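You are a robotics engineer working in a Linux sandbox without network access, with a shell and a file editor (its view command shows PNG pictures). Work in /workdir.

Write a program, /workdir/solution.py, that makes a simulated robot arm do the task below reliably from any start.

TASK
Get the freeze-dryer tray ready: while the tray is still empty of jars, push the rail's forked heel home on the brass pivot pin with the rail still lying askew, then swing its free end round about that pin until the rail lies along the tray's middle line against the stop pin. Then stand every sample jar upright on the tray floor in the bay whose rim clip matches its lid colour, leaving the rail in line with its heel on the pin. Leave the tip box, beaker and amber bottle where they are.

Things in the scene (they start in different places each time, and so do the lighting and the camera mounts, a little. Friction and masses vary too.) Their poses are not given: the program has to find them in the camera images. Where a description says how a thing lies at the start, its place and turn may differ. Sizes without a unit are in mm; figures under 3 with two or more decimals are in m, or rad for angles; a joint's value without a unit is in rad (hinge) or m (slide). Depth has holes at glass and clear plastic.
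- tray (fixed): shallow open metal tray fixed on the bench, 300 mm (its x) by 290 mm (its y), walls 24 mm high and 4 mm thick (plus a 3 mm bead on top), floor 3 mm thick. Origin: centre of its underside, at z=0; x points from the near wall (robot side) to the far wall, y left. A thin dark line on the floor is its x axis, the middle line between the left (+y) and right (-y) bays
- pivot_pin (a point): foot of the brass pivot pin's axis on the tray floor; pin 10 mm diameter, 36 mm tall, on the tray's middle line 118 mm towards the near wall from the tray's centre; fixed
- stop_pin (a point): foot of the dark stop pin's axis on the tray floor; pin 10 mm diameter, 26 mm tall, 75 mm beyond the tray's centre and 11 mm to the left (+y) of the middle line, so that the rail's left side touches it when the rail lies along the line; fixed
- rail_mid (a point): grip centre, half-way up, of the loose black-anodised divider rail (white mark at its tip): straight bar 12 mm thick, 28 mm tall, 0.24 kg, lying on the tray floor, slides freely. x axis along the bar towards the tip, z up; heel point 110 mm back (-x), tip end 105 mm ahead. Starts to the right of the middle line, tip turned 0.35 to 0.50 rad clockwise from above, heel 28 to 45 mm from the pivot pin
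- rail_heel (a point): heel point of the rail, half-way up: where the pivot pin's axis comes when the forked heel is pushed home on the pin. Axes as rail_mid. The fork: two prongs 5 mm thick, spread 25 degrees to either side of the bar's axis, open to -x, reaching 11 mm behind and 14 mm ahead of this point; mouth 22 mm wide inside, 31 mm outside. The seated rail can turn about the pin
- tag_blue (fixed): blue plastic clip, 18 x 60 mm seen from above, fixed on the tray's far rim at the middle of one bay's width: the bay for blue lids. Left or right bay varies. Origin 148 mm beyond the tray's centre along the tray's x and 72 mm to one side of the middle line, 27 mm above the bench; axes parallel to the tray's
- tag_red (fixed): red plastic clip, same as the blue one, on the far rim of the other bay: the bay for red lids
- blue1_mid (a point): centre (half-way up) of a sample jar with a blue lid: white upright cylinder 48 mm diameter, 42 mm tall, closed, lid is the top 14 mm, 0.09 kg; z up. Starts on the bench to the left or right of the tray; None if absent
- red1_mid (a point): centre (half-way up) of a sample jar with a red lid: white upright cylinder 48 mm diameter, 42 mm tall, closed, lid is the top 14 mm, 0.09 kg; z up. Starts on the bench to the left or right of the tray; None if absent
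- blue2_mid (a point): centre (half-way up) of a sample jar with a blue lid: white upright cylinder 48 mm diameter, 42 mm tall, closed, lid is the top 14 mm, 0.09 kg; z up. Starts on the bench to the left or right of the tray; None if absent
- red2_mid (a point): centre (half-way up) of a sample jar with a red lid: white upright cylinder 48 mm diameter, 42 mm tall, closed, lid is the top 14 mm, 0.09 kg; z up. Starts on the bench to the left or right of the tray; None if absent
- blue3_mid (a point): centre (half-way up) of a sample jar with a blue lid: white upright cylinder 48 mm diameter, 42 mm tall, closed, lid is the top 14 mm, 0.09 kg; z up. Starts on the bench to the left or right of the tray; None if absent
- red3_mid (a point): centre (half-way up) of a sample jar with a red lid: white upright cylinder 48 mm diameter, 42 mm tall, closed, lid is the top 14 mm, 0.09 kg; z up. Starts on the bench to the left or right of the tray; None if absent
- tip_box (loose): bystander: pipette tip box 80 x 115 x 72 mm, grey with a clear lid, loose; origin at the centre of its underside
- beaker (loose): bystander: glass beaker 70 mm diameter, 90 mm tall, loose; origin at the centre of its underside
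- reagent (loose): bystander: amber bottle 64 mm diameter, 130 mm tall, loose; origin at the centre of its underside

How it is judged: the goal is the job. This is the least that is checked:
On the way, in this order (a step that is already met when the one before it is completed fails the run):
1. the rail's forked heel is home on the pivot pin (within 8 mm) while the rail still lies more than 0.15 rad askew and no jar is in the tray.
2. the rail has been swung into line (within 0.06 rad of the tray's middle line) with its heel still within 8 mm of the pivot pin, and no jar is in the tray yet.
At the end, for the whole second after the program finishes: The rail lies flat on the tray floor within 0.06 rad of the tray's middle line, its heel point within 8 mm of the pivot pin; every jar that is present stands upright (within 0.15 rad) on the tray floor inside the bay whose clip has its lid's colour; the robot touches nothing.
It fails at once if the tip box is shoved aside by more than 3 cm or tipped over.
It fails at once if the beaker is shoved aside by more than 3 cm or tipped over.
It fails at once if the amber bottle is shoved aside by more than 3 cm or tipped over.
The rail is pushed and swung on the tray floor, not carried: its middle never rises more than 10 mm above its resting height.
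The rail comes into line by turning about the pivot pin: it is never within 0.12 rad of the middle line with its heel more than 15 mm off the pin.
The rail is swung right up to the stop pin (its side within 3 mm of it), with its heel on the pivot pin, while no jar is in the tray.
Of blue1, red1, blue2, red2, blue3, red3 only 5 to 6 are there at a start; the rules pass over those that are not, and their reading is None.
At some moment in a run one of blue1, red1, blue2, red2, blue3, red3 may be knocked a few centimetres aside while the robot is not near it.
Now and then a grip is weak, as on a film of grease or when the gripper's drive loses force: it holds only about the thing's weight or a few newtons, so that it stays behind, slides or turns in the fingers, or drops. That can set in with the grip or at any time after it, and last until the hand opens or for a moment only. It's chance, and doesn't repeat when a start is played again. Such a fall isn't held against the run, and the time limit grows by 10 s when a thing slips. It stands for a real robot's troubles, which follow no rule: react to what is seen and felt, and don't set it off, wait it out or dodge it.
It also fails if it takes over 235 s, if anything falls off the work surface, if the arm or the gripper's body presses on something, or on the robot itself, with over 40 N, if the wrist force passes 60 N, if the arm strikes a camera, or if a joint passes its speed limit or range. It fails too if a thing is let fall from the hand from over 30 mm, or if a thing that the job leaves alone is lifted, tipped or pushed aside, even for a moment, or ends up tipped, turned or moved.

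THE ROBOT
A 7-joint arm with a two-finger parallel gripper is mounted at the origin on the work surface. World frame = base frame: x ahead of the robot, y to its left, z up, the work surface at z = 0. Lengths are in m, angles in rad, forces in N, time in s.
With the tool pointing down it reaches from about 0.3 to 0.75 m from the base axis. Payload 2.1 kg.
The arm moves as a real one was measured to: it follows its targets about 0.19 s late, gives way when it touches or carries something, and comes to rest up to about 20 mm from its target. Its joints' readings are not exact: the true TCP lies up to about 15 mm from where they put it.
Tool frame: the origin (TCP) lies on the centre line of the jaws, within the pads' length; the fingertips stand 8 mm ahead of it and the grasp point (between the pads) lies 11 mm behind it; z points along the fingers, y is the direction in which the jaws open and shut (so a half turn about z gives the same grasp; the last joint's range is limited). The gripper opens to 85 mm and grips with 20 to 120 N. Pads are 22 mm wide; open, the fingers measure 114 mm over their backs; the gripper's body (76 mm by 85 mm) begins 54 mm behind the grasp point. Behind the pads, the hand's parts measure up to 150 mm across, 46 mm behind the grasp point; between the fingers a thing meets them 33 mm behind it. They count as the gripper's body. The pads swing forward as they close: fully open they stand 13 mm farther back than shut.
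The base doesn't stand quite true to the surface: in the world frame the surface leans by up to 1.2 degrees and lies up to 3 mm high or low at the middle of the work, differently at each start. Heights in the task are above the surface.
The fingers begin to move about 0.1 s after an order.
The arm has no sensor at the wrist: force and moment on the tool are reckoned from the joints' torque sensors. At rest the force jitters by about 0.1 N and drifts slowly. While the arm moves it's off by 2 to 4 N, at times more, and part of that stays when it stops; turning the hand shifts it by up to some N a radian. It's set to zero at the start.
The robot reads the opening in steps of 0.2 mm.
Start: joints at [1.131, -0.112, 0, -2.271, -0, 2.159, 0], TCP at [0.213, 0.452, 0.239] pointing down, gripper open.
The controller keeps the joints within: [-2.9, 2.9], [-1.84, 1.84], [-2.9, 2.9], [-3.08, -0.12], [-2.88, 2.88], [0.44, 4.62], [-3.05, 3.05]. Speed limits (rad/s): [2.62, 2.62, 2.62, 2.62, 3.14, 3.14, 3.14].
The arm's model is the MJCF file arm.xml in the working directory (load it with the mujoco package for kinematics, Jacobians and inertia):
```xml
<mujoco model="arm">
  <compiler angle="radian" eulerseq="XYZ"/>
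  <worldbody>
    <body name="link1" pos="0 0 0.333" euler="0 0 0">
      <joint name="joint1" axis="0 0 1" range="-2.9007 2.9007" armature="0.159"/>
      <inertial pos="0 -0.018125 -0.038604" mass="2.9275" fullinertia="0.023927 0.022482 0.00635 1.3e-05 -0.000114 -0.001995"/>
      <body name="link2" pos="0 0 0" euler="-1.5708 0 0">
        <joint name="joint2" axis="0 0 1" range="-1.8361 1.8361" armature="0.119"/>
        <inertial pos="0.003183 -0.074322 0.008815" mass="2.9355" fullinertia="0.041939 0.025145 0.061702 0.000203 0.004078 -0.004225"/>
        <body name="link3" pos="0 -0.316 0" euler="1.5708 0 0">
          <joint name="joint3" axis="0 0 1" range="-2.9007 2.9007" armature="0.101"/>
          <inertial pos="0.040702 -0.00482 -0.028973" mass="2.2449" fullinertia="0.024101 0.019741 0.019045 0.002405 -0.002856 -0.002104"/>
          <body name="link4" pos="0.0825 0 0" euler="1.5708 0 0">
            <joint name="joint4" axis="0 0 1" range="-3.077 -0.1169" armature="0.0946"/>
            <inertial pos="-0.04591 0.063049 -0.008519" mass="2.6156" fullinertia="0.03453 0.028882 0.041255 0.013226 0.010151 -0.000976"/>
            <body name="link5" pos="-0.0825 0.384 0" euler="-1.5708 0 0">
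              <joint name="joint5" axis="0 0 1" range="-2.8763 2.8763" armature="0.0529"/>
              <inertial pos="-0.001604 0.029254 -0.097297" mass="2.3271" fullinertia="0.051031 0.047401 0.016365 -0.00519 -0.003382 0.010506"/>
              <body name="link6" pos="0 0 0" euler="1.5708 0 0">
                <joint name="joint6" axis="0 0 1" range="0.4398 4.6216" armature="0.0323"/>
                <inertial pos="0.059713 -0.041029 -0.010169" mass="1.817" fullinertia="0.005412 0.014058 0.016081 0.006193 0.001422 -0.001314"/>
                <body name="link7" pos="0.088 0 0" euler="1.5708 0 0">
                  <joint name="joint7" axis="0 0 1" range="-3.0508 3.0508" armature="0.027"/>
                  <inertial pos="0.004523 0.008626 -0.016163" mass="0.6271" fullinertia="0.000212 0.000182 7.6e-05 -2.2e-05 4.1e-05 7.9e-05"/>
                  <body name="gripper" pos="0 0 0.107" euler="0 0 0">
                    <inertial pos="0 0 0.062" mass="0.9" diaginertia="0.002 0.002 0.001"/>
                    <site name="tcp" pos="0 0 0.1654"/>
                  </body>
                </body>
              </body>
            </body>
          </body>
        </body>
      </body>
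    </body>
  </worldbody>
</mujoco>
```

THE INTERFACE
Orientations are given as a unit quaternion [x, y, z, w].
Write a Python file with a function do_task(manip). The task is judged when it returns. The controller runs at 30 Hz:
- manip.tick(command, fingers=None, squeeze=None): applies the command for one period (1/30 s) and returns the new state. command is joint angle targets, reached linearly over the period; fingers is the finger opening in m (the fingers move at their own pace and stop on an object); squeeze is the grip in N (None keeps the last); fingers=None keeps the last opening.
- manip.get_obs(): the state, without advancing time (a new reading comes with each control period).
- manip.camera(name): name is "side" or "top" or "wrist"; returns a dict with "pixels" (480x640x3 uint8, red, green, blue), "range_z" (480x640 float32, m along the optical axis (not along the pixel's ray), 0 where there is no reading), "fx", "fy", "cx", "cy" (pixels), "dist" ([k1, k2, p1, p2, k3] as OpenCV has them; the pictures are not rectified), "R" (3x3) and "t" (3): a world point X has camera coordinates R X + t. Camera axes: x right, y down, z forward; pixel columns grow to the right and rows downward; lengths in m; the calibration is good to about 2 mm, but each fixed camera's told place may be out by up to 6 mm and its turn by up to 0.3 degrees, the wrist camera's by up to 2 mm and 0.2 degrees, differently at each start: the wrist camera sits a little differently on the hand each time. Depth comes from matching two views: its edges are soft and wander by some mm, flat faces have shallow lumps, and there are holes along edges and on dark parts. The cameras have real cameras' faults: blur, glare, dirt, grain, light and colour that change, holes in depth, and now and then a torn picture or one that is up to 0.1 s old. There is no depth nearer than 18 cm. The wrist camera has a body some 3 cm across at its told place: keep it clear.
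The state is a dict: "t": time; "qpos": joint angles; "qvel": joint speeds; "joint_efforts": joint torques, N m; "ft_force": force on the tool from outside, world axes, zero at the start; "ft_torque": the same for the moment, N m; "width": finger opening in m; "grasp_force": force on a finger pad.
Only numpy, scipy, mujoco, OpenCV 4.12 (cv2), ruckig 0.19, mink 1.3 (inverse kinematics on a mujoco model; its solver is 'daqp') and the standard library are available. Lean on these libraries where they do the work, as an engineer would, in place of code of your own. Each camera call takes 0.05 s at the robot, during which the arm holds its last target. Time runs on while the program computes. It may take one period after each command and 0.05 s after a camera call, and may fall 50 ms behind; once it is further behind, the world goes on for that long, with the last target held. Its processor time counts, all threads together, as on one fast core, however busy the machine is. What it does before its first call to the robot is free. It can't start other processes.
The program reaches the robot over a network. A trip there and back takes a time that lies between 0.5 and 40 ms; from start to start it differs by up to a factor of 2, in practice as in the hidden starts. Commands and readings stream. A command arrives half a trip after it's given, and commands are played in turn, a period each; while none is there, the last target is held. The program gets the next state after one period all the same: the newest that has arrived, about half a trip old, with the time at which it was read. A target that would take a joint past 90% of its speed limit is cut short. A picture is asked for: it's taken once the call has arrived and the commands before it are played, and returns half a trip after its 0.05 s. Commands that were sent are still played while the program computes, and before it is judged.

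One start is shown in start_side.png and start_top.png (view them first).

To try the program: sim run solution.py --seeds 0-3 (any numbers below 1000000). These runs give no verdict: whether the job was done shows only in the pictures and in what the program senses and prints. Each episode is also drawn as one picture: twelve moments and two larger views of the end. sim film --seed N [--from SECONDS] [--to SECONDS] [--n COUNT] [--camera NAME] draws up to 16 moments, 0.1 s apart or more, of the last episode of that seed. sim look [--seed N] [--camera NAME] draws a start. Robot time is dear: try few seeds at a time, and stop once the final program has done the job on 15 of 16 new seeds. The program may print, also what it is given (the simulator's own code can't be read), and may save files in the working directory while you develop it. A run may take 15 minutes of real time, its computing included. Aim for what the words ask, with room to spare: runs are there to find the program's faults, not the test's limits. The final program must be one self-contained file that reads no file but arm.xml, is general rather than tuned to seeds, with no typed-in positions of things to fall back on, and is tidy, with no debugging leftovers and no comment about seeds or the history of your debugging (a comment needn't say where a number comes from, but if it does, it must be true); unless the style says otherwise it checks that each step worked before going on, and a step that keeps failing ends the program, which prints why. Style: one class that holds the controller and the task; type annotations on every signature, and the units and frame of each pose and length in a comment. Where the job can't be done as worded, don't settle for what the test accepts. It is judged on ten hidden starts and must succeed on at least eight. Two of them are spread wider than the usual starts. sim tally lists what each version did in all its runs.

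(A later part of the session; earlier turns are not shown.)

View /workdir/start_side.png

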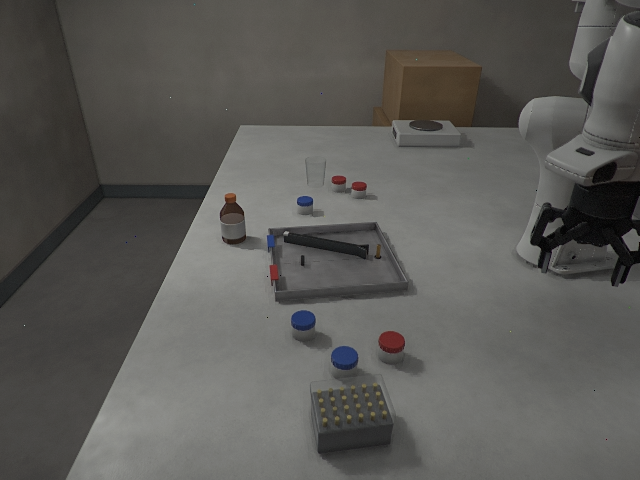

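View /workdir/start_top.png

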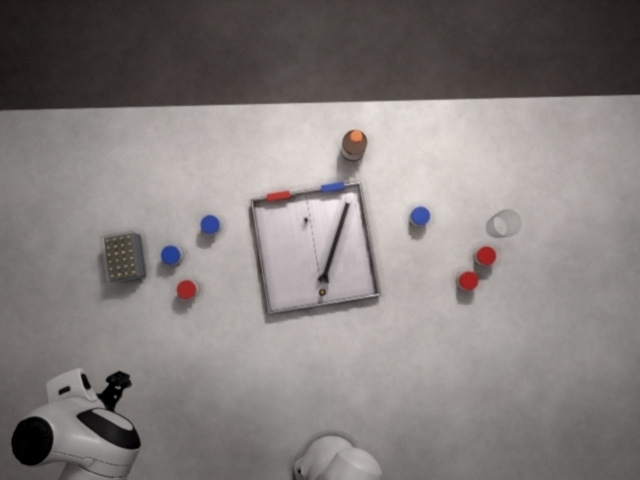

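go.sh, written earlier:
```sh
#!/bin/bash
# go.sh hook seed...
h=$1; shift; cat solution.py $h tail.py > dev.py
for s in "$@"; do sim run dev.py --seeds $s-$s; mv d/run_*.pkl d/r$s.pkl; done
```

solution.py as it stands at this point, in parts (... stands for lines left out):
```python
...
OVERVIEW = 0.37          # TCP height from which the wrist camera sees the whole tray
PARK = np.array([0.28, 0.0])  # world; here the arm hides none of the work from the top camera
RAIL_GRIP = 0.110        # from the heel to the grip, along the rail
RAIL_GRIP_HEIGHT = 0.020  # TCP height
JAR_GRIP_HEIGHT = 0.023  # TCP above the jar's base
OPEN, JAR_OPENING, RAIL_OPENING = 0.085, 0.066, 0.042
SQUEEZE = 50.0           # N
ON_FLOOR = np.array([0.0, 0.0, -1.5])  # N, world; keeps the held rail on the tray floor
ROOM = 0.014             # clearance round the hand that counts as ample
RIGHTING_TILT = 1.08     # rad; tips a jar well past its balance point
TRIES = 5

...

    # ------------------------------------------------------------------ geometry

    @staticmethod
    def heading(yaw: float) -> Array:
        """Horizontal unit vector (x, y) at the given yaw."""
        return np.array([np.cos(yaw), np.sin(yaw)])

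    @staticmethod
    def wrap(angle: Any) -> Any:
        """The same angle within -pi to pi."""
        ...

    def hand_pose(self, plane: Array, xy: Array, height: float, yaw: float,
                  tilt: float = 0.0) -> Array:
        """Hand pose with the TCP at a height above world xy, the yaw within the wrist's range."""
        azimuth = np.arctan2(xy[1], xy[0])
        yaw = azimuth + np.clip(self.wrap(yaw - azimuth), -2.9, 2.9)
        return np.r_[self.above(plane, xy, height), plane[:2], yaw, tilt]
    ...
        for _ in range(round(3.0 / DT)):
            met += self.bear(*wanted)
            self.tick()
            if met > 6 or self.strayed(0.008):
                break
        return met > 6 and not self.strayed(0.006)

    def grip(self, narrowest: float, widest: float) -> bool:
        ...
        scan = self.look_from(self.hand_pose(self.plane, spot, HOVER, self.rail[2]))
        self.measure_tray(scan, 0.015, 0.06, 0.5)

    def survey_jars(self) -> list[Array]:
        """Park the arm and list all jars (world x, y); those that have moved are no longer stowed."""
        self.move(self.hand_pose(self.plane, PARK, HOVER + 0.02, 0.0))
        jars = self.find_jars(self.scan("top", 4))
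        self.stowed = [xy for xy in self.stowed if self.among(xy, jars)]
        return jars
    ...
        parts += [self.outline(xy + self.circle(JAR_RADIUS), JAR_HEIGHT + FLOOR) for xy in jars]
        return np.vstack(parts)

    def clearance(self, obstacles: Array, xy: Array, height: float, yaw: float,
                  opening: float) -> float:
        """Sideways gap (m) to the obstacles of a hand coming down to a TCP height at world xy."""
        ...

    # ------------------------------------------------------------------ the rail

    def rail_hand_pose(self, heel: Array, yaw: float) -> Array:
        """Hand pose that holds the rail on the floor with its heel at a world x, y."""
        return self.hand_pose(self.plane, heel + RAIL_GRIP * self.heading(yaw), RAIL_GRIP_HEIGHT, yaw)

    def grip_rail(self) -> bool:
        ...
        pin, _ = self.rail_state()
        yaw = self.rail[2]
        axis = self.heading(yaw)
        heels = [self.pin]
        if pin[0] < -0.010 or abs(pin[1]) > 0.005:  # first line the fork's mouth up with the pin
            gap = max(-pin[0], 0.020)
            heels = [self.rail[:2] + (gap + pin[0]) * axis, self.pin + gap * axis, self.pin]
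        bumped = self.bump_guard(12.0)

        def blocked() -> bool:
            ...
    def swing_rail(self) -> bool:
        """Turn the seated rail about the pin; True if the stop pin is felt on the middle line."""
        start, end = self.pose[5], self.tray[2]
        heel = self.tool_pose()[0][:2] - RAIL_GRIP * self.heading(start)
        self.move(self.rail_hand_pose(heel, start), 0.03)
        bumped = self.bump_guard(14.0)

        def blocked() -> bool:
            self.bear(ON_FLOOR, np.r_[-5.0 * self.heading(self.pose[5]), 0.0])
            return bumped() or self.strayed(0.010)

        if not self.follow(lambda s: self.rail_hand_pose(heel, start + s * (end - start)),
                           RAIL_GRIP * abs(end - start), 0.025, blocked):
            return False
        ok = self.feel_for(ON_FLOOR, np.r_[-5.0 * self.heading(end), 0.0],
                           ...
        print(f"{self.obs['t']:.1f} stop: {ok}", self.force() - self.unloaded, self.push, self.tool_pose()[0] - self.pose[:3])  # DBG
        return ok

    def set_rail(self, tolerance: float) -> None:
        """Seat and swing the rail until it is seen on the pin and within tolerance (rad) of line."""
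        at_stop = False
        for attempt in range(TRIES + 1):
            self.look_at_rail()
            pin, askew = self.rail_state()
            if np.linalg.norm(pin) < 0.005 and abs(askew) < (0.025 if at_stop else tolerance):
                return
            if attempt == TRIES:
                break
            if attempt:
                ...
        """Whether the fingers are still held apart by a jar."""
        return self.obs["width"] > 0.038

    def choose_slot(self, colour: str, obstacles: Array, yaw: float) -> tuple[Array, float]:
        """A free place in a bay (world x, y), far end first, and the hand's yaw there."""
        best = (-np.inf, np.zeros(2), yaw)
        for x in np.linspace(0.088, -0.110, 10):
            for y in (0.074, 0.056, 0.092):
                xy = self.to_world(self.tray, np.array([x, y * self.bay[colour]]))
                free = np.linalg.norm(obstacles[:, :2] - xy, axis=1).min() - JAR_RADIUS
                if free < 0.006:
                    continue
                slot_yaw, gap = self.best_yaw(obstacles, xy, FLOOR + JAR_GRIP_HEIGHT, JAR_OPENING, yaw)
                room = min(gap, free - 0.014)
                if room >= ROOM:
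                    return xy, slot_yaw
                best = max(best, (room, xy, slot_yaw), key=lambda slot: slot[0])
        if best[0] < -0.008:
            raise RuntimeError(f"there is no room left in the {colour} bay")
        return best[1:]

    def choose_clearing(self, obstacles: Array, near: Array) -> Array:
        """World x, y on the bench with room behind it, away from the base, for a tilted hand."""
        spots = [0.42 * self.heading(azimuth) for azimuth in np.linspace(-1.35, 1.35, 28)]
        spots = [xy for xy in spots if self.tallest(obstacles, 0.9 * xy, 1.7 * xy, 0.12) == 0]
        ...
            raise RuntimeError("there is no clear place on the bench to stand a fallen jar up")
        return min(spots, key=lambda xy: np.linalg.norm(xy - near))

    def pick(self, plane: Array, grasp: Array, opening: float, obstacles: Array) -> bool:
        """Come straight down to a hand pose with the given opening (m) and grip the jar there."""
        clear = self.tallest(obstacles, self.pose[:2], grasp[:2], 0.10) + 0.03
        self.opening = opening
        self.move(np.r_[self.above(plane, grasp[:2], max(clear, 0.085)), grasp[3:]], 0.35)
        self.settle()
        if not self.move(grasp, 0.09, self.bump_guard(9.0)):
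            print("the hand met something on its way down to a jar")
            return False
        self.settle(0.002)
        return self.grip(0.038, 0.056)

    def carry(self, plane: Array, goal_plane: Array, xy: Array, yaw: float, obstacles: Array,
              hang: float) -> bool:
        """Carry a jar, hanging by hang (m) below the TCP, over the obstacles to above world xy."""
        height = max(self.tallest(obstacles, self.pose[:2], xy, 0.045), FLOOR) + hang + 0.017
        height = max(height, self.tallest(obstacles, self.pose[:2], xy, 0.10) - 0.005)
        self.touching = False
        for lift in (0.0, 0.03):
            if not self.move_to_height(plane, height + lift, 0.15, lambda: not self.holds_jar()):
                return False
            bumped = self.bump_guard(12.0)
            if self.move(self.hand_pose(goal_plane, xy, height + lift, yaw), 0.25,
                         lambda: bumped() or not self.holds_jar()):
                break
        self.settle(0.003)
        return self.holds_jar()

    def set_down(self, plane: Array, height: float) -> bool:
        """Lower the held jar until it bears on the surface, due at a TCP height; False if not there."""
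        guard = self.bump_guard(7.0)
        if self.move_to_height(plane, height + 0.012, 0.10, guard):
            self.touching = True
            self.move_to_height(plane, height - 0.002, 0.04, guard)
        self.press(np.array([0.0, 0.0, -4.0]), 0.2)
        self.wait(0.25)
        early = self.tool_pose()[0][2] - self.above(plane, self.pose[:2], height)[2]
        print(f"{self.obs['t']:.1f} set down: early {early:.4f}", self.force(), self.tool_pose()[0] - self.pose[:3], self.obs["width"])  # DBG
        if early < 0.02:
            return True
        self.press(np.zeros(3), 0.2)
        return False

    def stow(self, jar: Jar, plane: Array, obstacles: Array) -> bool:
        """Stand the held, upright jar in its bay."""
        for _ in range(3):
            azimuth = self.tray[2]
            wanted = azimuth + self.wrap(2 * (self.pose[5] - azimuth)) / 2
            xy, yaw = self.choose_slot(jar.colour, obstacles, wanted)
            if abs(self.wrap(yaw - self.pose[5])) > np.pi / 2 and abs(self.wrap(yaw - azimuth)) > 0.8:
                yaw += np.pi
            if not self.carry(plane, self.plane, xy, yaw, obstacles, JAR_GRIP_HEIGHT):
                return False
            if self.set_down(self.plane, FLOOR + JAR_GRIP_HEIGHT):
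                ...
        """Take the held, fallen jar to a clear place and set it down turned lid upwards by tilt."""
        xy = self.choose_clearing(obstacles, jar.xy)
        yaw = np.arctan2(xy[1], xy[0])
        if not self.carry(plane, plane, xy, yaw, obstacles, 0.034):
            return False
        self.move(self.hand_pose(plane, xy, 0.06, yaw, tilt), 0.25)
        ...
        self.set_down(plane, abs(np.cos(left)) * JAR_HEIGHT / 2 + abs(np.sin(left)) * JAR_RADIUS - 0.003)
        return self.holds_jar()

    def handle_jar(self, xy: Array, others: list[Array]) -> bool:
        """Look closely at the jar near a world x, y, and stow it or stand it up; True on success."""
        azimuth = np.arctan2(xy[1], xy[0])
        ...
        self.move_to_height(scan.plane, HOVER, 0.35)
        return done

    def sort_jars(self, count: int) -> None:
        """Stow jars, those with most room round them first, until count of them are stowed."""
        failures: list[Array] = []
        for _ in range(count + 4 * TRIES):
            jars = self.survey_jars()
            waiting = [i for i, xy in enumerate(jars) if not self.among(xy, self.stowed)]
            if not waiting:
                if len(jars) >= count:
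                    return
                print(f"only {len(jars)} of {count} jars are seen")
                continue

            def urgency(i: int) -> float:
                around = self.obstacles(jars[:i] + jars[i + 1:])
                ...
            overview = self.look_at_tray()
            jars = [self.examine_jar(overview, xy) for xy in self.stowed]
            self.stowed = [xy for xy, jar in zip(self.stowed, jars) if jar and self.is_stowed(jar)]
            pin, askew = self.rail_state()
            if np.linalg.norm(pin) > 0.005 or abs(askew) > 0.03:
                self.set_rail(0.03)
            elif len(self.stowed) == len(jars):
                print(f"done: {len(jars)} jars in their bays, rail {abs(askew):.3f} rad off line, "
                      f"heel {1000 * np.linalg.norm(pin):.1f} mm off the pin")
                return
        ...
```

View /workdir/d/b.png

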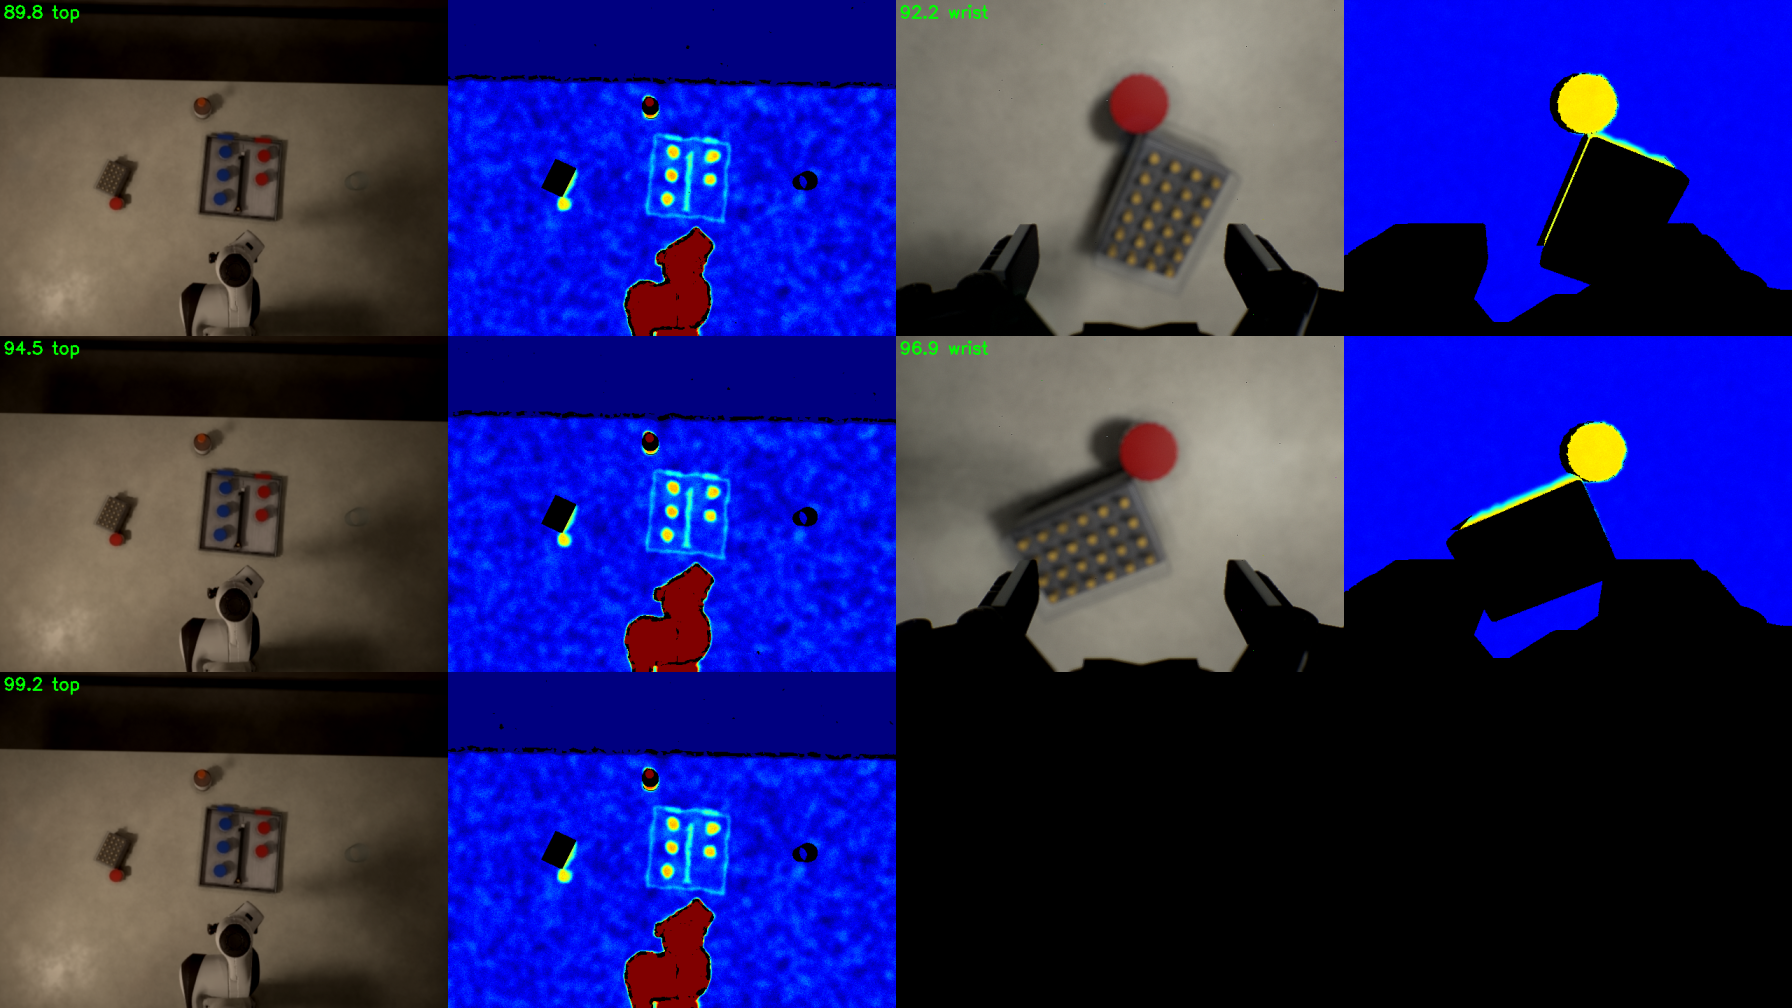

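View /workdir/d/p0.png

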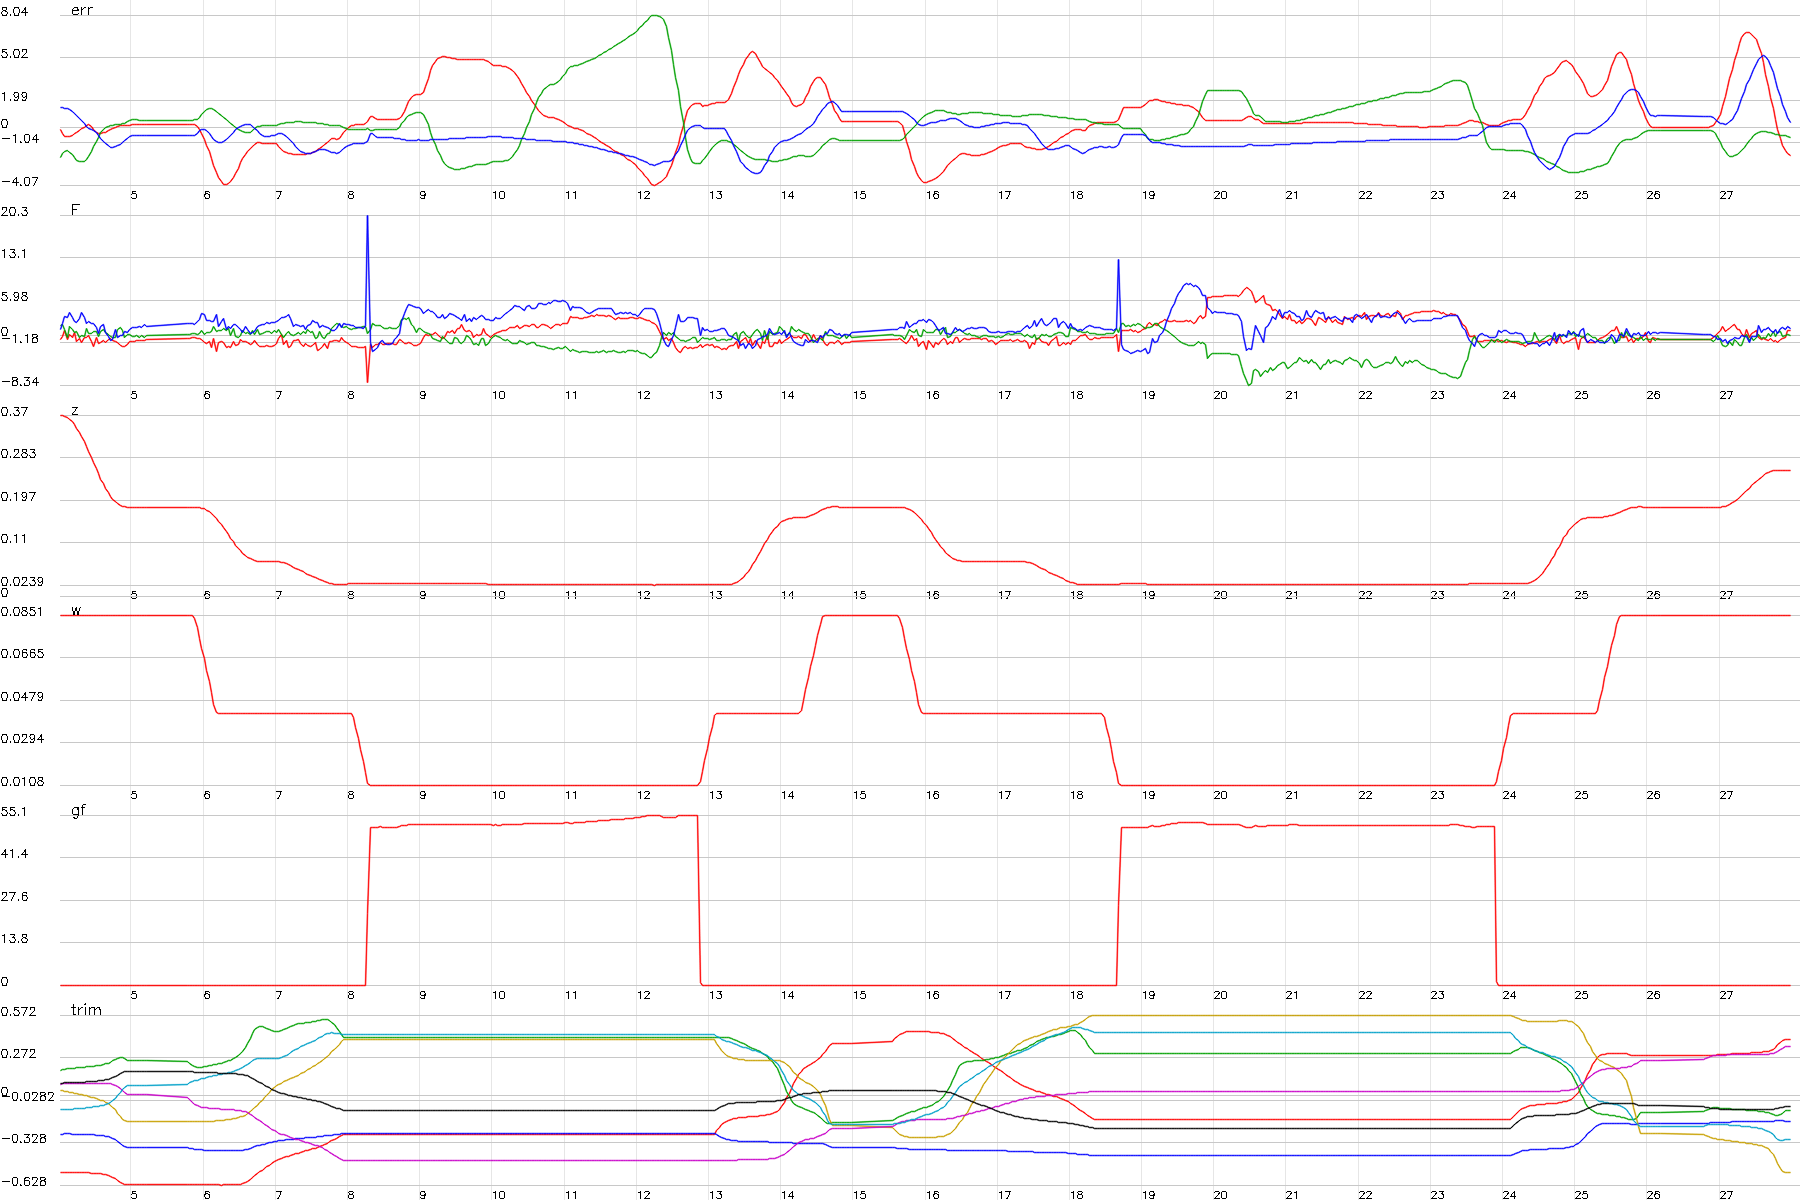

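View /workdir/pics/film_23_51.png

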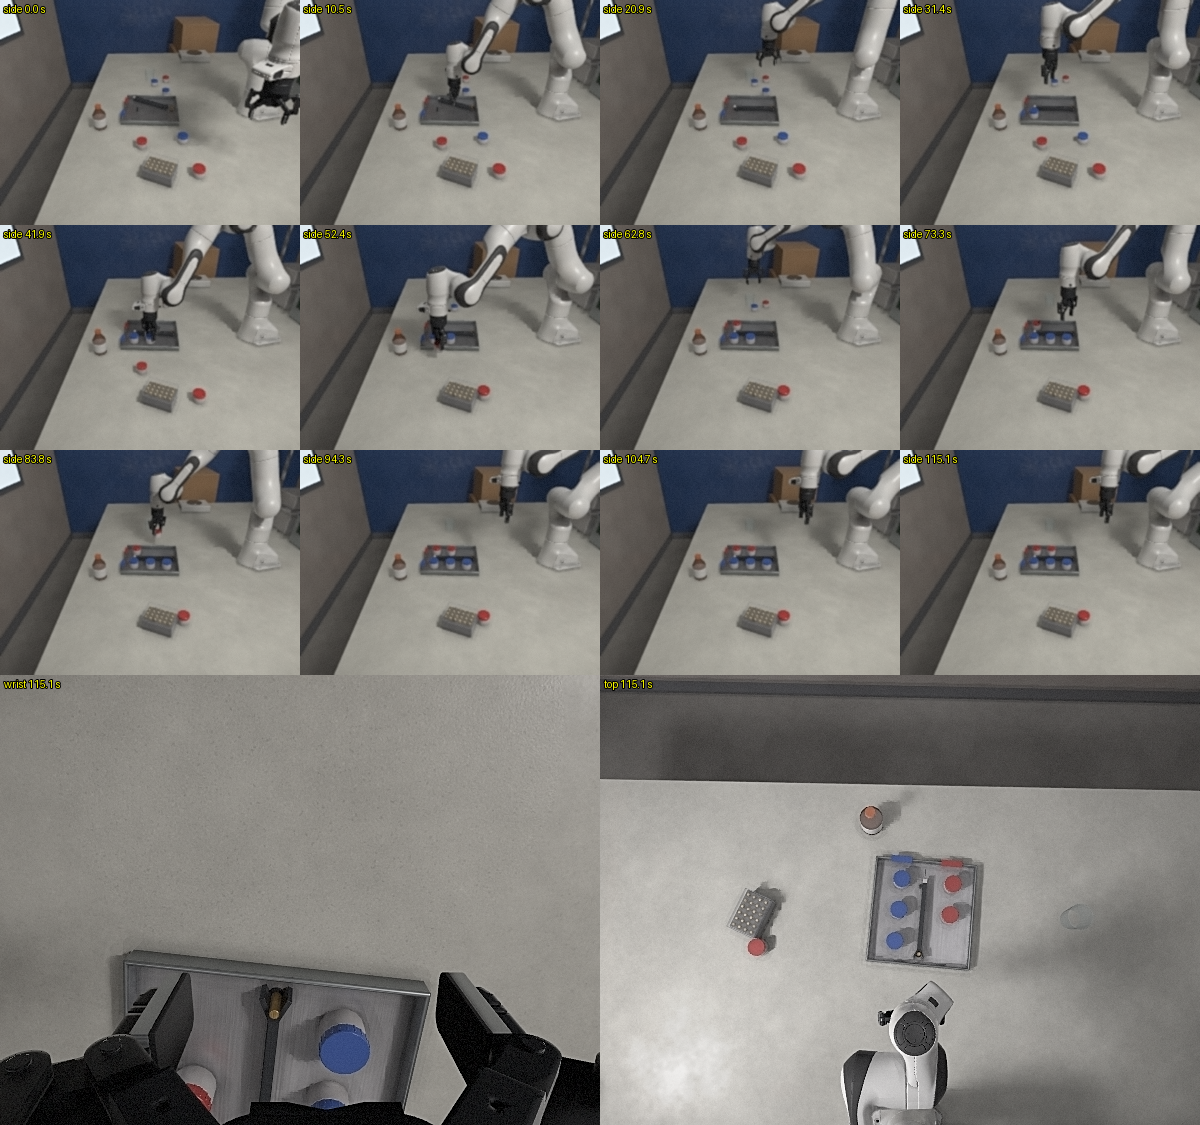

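```bash
cd /workdir; python - <<'E'
s=open('solution.py').read()
def rep(a,b):
    global s
    assert s.count(a)==1,(a,s.count(a)); s=s.replace(a,b)
def between(a,b,new):
    global s
    i=s.index(a); j=s.index(b,i); s=s[:i]+new+s[j:]
rep('''the yaw within the wrist's range."""
''','''kept within the arm's range."""
        xy = xy * min(1.0, (0.088 + np.sqrt(0.705**2 - (height - 0.061)**2)) / np.linalg.norm(xy))
''')
rep("RIGHTING_TILT =","LEAN = 0.3               # rad; tilts the hand away from a tall neighbour\nRIGHTING_TILT =")
rep('''PARK = np.array([0.30, 0.0])  # world x, y; here the arm hides no jar from the top camera''','''PARK_RADIUS = 0.30       # from the base; drawn in so far, the arm is out of the top camera's way''')
rep('''def survey_jars(self) -> list[Array]:
        """Park the arm and list all jars (world x, y); those that have moved are no longer stowed."""
        self.move(self.hand_pose(self.plane, PARK, HOVER + 0.08, 0.0))
''','''def survey_jars(self, azimuth: float) -> list[Array]:
        """Park at an azimuth and list all jars (world x, y); any that moved count as not stowed."""
        park = PARK_RADIUS * self.heading(azimuth)
        self.move(self.hand_pose(self.plane, park, HOVER + 0.08, azimuth))
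''')
rep("self.strayed(0.008)","self.strayed(0.010)"); rep("self.strayed(0.006)","self.strayed(0.008)")
between("    def clearance(","    @staticmethod\n    def tallest",'''    def clearance(self, obstacles: Array, xy: Array, height: float, yaw: float, opening: float,
                  tilt: float = 0.0) -> float:
        """Sideways gap (m) to the obstacles of a hand coming down to a TCP height at world xy."""
        rise = obstacles[:, 2] - (height - 0.012)  # above the fingertips, with some margin
        x, y = self.to_local(np.r_[xy, yaw], obstacles[rise > 0, :2]).T
        rise = rise[rise > 0]
        middle = x - np.tan(tilt) * (rise - 0.012)
        links = np.abs(middle) - np.interp(rise, [0.03, 0.05], [0.012, 0.020])
        across = np.abs(y) - np.interp(rise, [0.028, 0.062], [opening / 2 + 0.015, 0.075])
        parts = [(np.minimum(links, np.abs(x) - 0.012), across, 0.0),  # fingers
                 (np.abs(middle) - 0.038, np.abs(y) - 0.043, 0.075 - 0.038 * abs(tilt)),  # body
                 (np.abs(middle + 0.060) - 0.040, np.abs(y) - 0.030, 0.120 + 0.1 * tilt)]  # camera
        return float(min(np.hypot(np.maximum(dx, 0), np.maximum(dy, 0))[rise > bottom].min(initial=1.0)
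                         for dx, dy, bottom in parts))

    def best_yaw(self, obstacles: Array, xy: Array, height: float, opening: float, wanted: float,
                 tilt: float = 0.0, leeway: float = np.pi / 2) -> tuple[float, float]:
        """The yaw with most room for the hand, within leeway of the wanted one; and the gap (m)."""
        yaws = wanted + np.linspace(-leeway, leeway, 25 if leeway else 1)
        obstacles = obstacles[np.linalg.norm(obstacles[:, :2] - xy, axis=1) < 0.15]
        gaps = np.array([self.clearance(obstacles, xy, height, yaw, opening, tilt) for yaw in yaws])
        merit = np.minimum(gaps, ROOM) + 0.1 * np.minimum(gaps, 2 * ROOM)
        best = np.argmax(merit - 0.0005 * np.abs(yaws - wanted))
        return yaws[best], gaps[best]

''')
rep('''        heels = [self.pin]
        if pin[0] < -0.010 or abs(pin[1]) > 0.005:  # first line the fork's mouth up with the pin
            gap = max(-pin[0], 0.020)
            heels = [self.rail[:2] + (gap + pin[0]) * axis, self.pin + gap * axis, self.pin]
''','''        heels = [self.pin]
        if pin[0] < -LINE_UP or abs(pin[1]) > 0.005:
            backed_off = self.rail[:2] + max(LINE_UP + pin[0], 0.0) * axis
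            heels = [backed_off, self.pin + LINE_UP * axis, self.pin]
''')
rep("RAIL_GRIP_HEIGHT =","LINE_UP = 0.021          # from the pin to the heel when the fork's mouth is just short of the pin\nRAIL_GRIP_HEIGHT =")
rep('''def rail_hand_pose(self, heel: Array, yaw: float) -> Array:
        """Hand pose that holds the rail on the floor with its heel at a world x, y."""
        return self.hand_pose(self.plane, heel + RAIL_GRIP * self.heading(yaw), RAIL_GRIP_HEIGHT, yaw)''','''def rail_hand_pose(self, heel: Array, yaw: float, grip: float = RAIL_GRIP) -> Array:
        """Hand pose that holds the rail on the floor, grip (m) ahead of a heel at world x, y."""
        return self.hand_pose(self.plane, heel + grip * self.heading(yaw), RAIL_GRIP_HEIGHT, yaw)''')
rep('''        heel = self.tool_pose()[0][:2] - RAIL_GRIP * self.heading(start)
        self.move(self.rail_hand_pose(heel, start), 0.03)
''','''        hand = self.tool_pose()[0][:2]
        grip = (hand - self.pin) @ self.heading(start)
        heel = hand - grip * self.heading(start)
        self.move(self.rail_hand_pose(heel, start, grip), 0.03)
''')
rep('''start + s * (end - start)),
                           RAIL_GRIP * abs''','''start + s * (end - start), grip),
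                           grip * abs''')
rep('''def set_rail(self, tolerance: float) -> None:
        """Seat and swing the rail until it is seen on the pin and within tolerance (rad) of line."""
''','''def set_rail(self, tolerance: float) -> bool:
        """Seat and swing the rail until it is seen on the pin and in line; True if it was touched.

        Unless the stop pin has just been felt, it has to be within tolerance (rad) of the line.
        """
''')
rep('''else tolerance):
                return
''','''else tolerance):
                return attempt > 0
''')
between("    def choose_slot","    def choose_clearing",'''    def choose_slot(self, colour: str, obstacles: Array, yaw: float) -> tuple[Array, float]:
        """A free place in a bay (world x, y), far end first, and the hand's yaw there."""
        best = (-np.inf, np.zeros(2), yaw)
        for x in np.linspace(0.088, -0.110, 10):
            for y in (0.074, 0.056, 0.092):
                xy = self.to_world(self.tray, np.array([x, y * self.bay[colour]]))
                free = np.linalg.norm(obstacles[:, :2] - xy, axis=1).min() - JAR_RADIUS
                if free < 0.006:
                    continue
                slot_yaw, gap = self.best_yaw(obstacles, xy, FLOOR + JAR_GRIP_HEIGHT, JAR_OPENING,
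                                              yaw, self.pose[6])
                room = min(gap, free - 0.010)
                if room >= ROOM:
                    return xy, slot_yaw
                best = max(best, (room, xy, slot_yaw), key=lambda slot: slot[0])
        if best[0] == -np.inf:
            raise RuntimeError(f"there is no room left in the {colour} bay")
        return best[1:]

''')
between("    def pick(","    def set_down",'''    def pick(self, plane: Array, grasp: Array, opening: float, obstacles: Array) -> bool:
        """Come straight down to a hand pose with the given opening (m) and grip the jar there."""
        clear = self.tallest(obstacles, self.pose[:2], grasp[:2], 0.10) + 0.03
        self.opening = opening
        self.move(np.r_[self.above(plane, grasp[:2], max(clear, 0.085)), grasp[3:]], 0.35)
        self.settle()
        if not self.move(grasp, 0.09, self.bump_guard(9.0)):
            print("the hand met something on its way down to a jar")
            return False
        self.settle(0.002)
        return self.grip(0.038, 0.056)

    def ease_away(self, bystanders: Array) -> None:
        """Draw the held jar away from bystander points (world) that it could brush as it rises."""
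        away = self.pose[:2] - bystanders[:, :2]
        apart = np.linalg.norm(away, axis=1)
        if apart.min(initial=1.0) < JAR_RADIUS + 0.010:
            step = away[apart.argmin()] * (JAR_RADIUS + 0.014 - apart.min()) / apart.min()
            self.move(self.pose + np.r_[step, 0.003, np.zeros(4)], 0.04, self.bump_guard(6.0))

    def carry(self, plane: Array, goal_plane: Array, xy: Array, yaw: float, obstacles: Array) -> bool:
        """Carry the jar over the obstacles to above a world x, y; False if it is lost on the way.

        It goes no higher than it takes to clear them if the jar slides down to the fingertips.
        """
        below = max(self.tallest(obstacles, self.pose[:2], xy, 0.045), FLOOR)
        beside = self.tallest(obstacles, self.pose[:2], xy, 0.10)
        height = max(below + JAR_HEIGHT + 0.007, beside + 0.012)
        self.touching = False
        for lift in (0.0, 0.03, 0.06):
            if not self.move_to_height(plane, height + lift, 0.15, lambda: not self.holds_jar()):
                return False
            bumped = self.bump_guard(12.0)
            goal = self.hand_pose(goal_plane, xy, height + lift, yaw, self.pose[6])
            if self.move(goal, 0.25, lambda: bumped() or not self.holds_jar()):
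                self.settle(0.003)
                return self.holds_jar()
            if not self.holds_jar():
                return False
        raise RuntimeError("the carried jar keeps running into something")

''')
rep("early < 0.02:","early < 0.026:")
rep('''            azimuth = self.tray[2]
            wanted = azimuth + self.wrap(2 * (self.pose[5] - azimuth)) / 2
            xy, yaw = self.choose_slot(jar.colour, obstacles, wanted)
            if abs(self.wrap(yaw - self.pose[5])) > np.pi / 2 and abs(self.wrap(yaw - azimuth)) > 0.8:
                yaw += np.pi
            if not self.carry(plane, self.plane, xy, yaw, obstacles, JAR_GRIP_HEIGHT):''','''            wanted = self.tray[2] + np.clip(self.wrap(self.pose[5] - self.tray[2]), -0.8, 0.8)
            xy, yaw = self.choose_slot(jar.colour, obstacles, wanted)
            if not self.carry(plane, self.plane, xy, yaw, obstacles):''')
rep("yaw, obstacles, 0.034)","yaw, obstacles)")
between("    def handle_jar","    def sort_jars",'''    def plan_grasp(self, jar: Jar, obstacles: Array, plane: Array) -> tuple[Array, float, float]:
        """Hand pose and opening (m) for taking a jar, and the tilt to give it if it has fallen."""
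        azimuth = np.arctan2(jar.xy[1], jar.xy[0])
        height, righting = jar.height + JAR_GRIP_HEIGHT - JAR_HEIGHT / 2, min(jar.tilt, RIGHTING_TILT)
        # Ways to take it, best first: yaw, leeway in yaw, the hand's tilt, the jar's tilt to come.
        if jar.tilt < UPRIGHT:
            ways = [(azimuth, np.pi / 2, lean, 0.0) for lean in (0.0, LEAN, -LEAN)]
        elif jar.tilt > np.pi - UPRIGHT:
            ways = [(azimuth, np.pi / 2, 0.0, righting)]
        else:  # with the lid on the camera's side, or else by its ends just to get it into the open
            height = jar.height - 0.003
            by_ends = azimuth + self.wrap(2 * (jar.heading + np.pi / 2 - azimuth)) / 2
            ways = [(jar.heading + np.pi, 0.0, 0.0, righting), (by_ends, 0.0, 0.0, 0.0)]
        plans = []
        for opening in (JAR_OPENING, TIGHT_OPENING):
            for wanted, leeway, lean, tilt in ways:
                yaw, gap = self.best_yaw(obstacles, jar.xy, height, opening, wanted, lean, leeway)
                merit = min(gap, 0.009 if jar.tilt < UPRIGHT else 0.002)
                if jar.tilt >= UPRIGHT and tilt:
                    merit *= 2
                plans.append((merit, self.hand_pose(plane, jar.xy, height, yaw, lean), opening, tilt))
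                print("      way", np.r_[opening, lean, yaw, gap, tilt]) if len(plans) == 1 or plans[0][0] < 0.009 else 0  # DBG
        return max(plans, key=lambda plan: plan[0])[1:]

    def handle_jar(self, xy: Array, others: list[Array]) -> bool:
        """Look closely at the jar near a world x, y, and stow it or stand it up; True on success."""
        mapped = self.obstacles(others)
        yaw, _ = self.best_yaw(mapped, xy, JAR_GRIP_HEIGHT, JAR_OPENING, np.arctan2(xy[1], xy[0]))
        scan = self.look_from(self.hand_pose(self.plane, xy + 0.035 * self.heading(yaw), HOVER, yaw))
        jar = self.examine_jar(scan, xy)
        if jar is None:
            print("no jar where the top camera saw one")
            return False
        if self.is_stowed(jar):
            self.stowed.append(xy)
            return True

        # Move the bystanders to agree with the close look, and add what that look shows.
        upright = jar.tilt < UPRIGHT
        bystanders = mapped[:len(self.bystanders)]
        if upright and np.linalg.norm(jar.xy - xy) < 0.018:
            bystanders[:, :2] += jar.xy - xy
        raised = ndimage.binary_erosion(scan.height > 0.012, iterations=2)
        seen = np.dstack([scan.points[..., :2], scan.height])[::3, ::3][raised[::3, ::3]]
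        seen = seen[np.linalg.norm(seen[:, :2] - jar.xy, axis=1) > (0.033 if upright else 0.038)]
        nearby = np.vstack([mapped, seen])
        grasp, opening, tilt = self.plan_grasp(jar, nearby, scan.plane)
        if self.clearance(bystanders, jar.xy, jar.height, grasp[5], opening, grasp[6]) < 0.002:
            print("no room for the fingers between a jar and a bystander")
            return False

        done = self.pick(scan.plane, grasp, opening, nearby)
        if done:
            self.ease_away(bystanders)
            done = (self.stow(jar, scan.plane, mapped) if upright
                    else self.stand_up(jar, scan.plane, mapped, tilt))
            if not done:
                print("a jar slipped from the fingers")
        self.mishap |= not (done and upright)
        self.release(JAR_OPENING if done else opening)
        if self.pose[6] > LEAN:  # back the tilted fingers away from the jar before they rise
            back = np.r_[np.sin(self.pose[6]) * self.heading(self.pose[5]), np.cos(self.pose[6])]
            self.move(self.pose + np.r_[0.06 * back, np.zeros(4)], 0.15)
        self.move_to_height(scan.plane, HOVER, 0.35)
        return done

''')
rep("OPEN, JAR_OPENING, RAIL_OPENING = 0.085, 0.066, 0.042","OPEN, JAR_OPENING, TIGHT_OPENING, RAIL_OPENING = 0.085, 0.066, 0.058, 0.042")
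rep("LEAN = 0.3 ","UPRIGHT = 0.2            # rad; a jar tilted by more has fallen\nLEAN = 0.3 ")
rep('''        for _ in range(count + 4 * TRIES):
            jars = self.survey_jars()
''','''        park = 0.0
        for _ in range(count + 4 * TRIES):
            jars = self.survey_jars(park)
''')
rep('''jars are seen")
                continue
''','''jars are seen; looking again")
                park = -0.9 * np.sign(park) if park else 0.9
                continue
''')
between("            pin, askew = self.rail_state()\n            if np.linalg.norm(pin) > 0.005 or",'                print(f"done','''            if not self.set_rail(0.03) and len(self.stowed) == len(jars):
                pin, askew = self.rail_state()
''')
open('solution.py','w').write(s)
E
cat > hook2.py <<'E'

def HOOK(T,shots):
    # test only: let go of jars over awkward places
    ca=T.carry; n=[0]; SP=SPOTS
    def carry(plane,gp,xy,yaw,obs):
        if n[0]<len(SP) and len(T.stowed)>=n[0] and T.in_tray(xy) and np.linalg.norm(T.pose[:2])>.45:
            loc,tilt=SP[n[0]]; n[0]+=1
            ca(plane,gp,T.to_world(T.tray,np.array(loc)),0.,obs)
            if tilt:
                p=T.pose.copy(); p[6]=tilt; T.move(p,.25); T.move_to_height(gp,.05,.1)
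            T.opening=.07; T.wait(.6); T.opening=0.; T.move_to_height(gp,.12); print('TEST drop',loc,tilt); return False
        return ca(plane,gp,xy,yaw,obs)
    T.carry=carry
E
(echo 'SPOTS=[((-.02,.02),0),((0.,.155),0),((-.04,-.07),1.0)]'; cat hook2.py) > h.py
./go.sh h.py 3 | cut -c1-170 | grep -v -e hole -e survey
```

```text
seed 3: stopped at 75.35 s: the arm or the gripper's body pressed on something with over 40 N (arm wrist2 on reagent_c3) (75.35 s, 1.74 s of it while the program computed
  peaks (forces smoothed over 0.04 s; joint_speed as a share of its limit): {'wrist_N': 13.75, 'joint_speed': 0.54}
  printed:
    top tray [0.5502 0.057  0.0072] 0.44254887104034424
    3.0 tray [ 0.5607  0.0495 -0.009 ] 0.6902529001235962 rail [ 0.4752  0.0386 -0.4675] 0.7493906617164612 pin [0. 0.] 0.33401450514793396 state (array([-0.0344, -0.0039
    clips 0.44564223 -0.69853866
    5.0 tray [ 0.5592  0.054  -0.009 ] 0.37636715173721313 rail [ 0.4739  0.041  -0.4609] 0.8373249769210815 pin [-0.0005 -0.0015] 0.7691971063613892 state (array([-0.035
    10.9 seat: True [ 6.4355 -2.2447  0.1719] [-10.0999   5.0148  -1.1308] [ 0.0006  0.0032 -0.0006]
    14.1 stop: True [ 4.9655 -6.6781  1.4895] [-8.2651  9.109  -2.5168] [-0.0008  0.002  -0.0001]
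    16.9 tray [ 0.5592  0.0525 -0.009 ] 0.4097916781902313 rail [ 0.4397  0.0535 -0.009 ] 0.8324317932128906 pin [-0.001   0.0005] 0.7457137107849121 state (array([0.0005
    21.1 jar [0.5592 0.2961] [0.002 0.004] score 0.85 lid [-0.0046 -0.0103  0.0419] rough 0.0004 red 0.63
          way [0.066  0.     0.4869 0.0318 0.    ]
    TEST drop (-0.02, 0.02) 0
    a jar slipped from the fingers
    33.0 jar [0.4782 0.1119] [-0.002  0.002] score 0.67 lid [0.0012 0.0282 0.0483] rough 0.0020 red 0.05
    36.8 jar [ 0.3947 -0.1958] [-0.005 -0.001] score 0.82 lid [0.0005 0.0017 0.0419] rough 0.0004 red -0.72
          way [ 0.066   0.     -0.4605  0.052   0.    ]
    45.3 set down: early -0.0017 [-1.6784 -1.9481  2.9353] [-0.0008  0.0006  0.0003] 0.046349999999999995
    51.1 jar [0.4819 0.3809] [-0.001  0.003] score 0.85 lid [-0.0023  0.0006  0.042 ] rough 0.0004 red 0.76
          way [0.066  0.     0.6688 0.0386 0.    ]
    TEST drop (0.0, 0.155) 0
    a jar slipped from the fingers
    63.4 jar [0.5155 0.2761] [0.001 0.004] score 0.62 lid [0.123  0.0521 0.045 ] rough 0.0024 red 0.07
          way [0.066  0.     0.6226 0.0282 0.    ]
    TEST drop (-0.04, -0.07) 1.0
    a jar slipped from the fingers
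seed 3 drawn, picture: /workdir/pics/film_24_3.png
1 run
```

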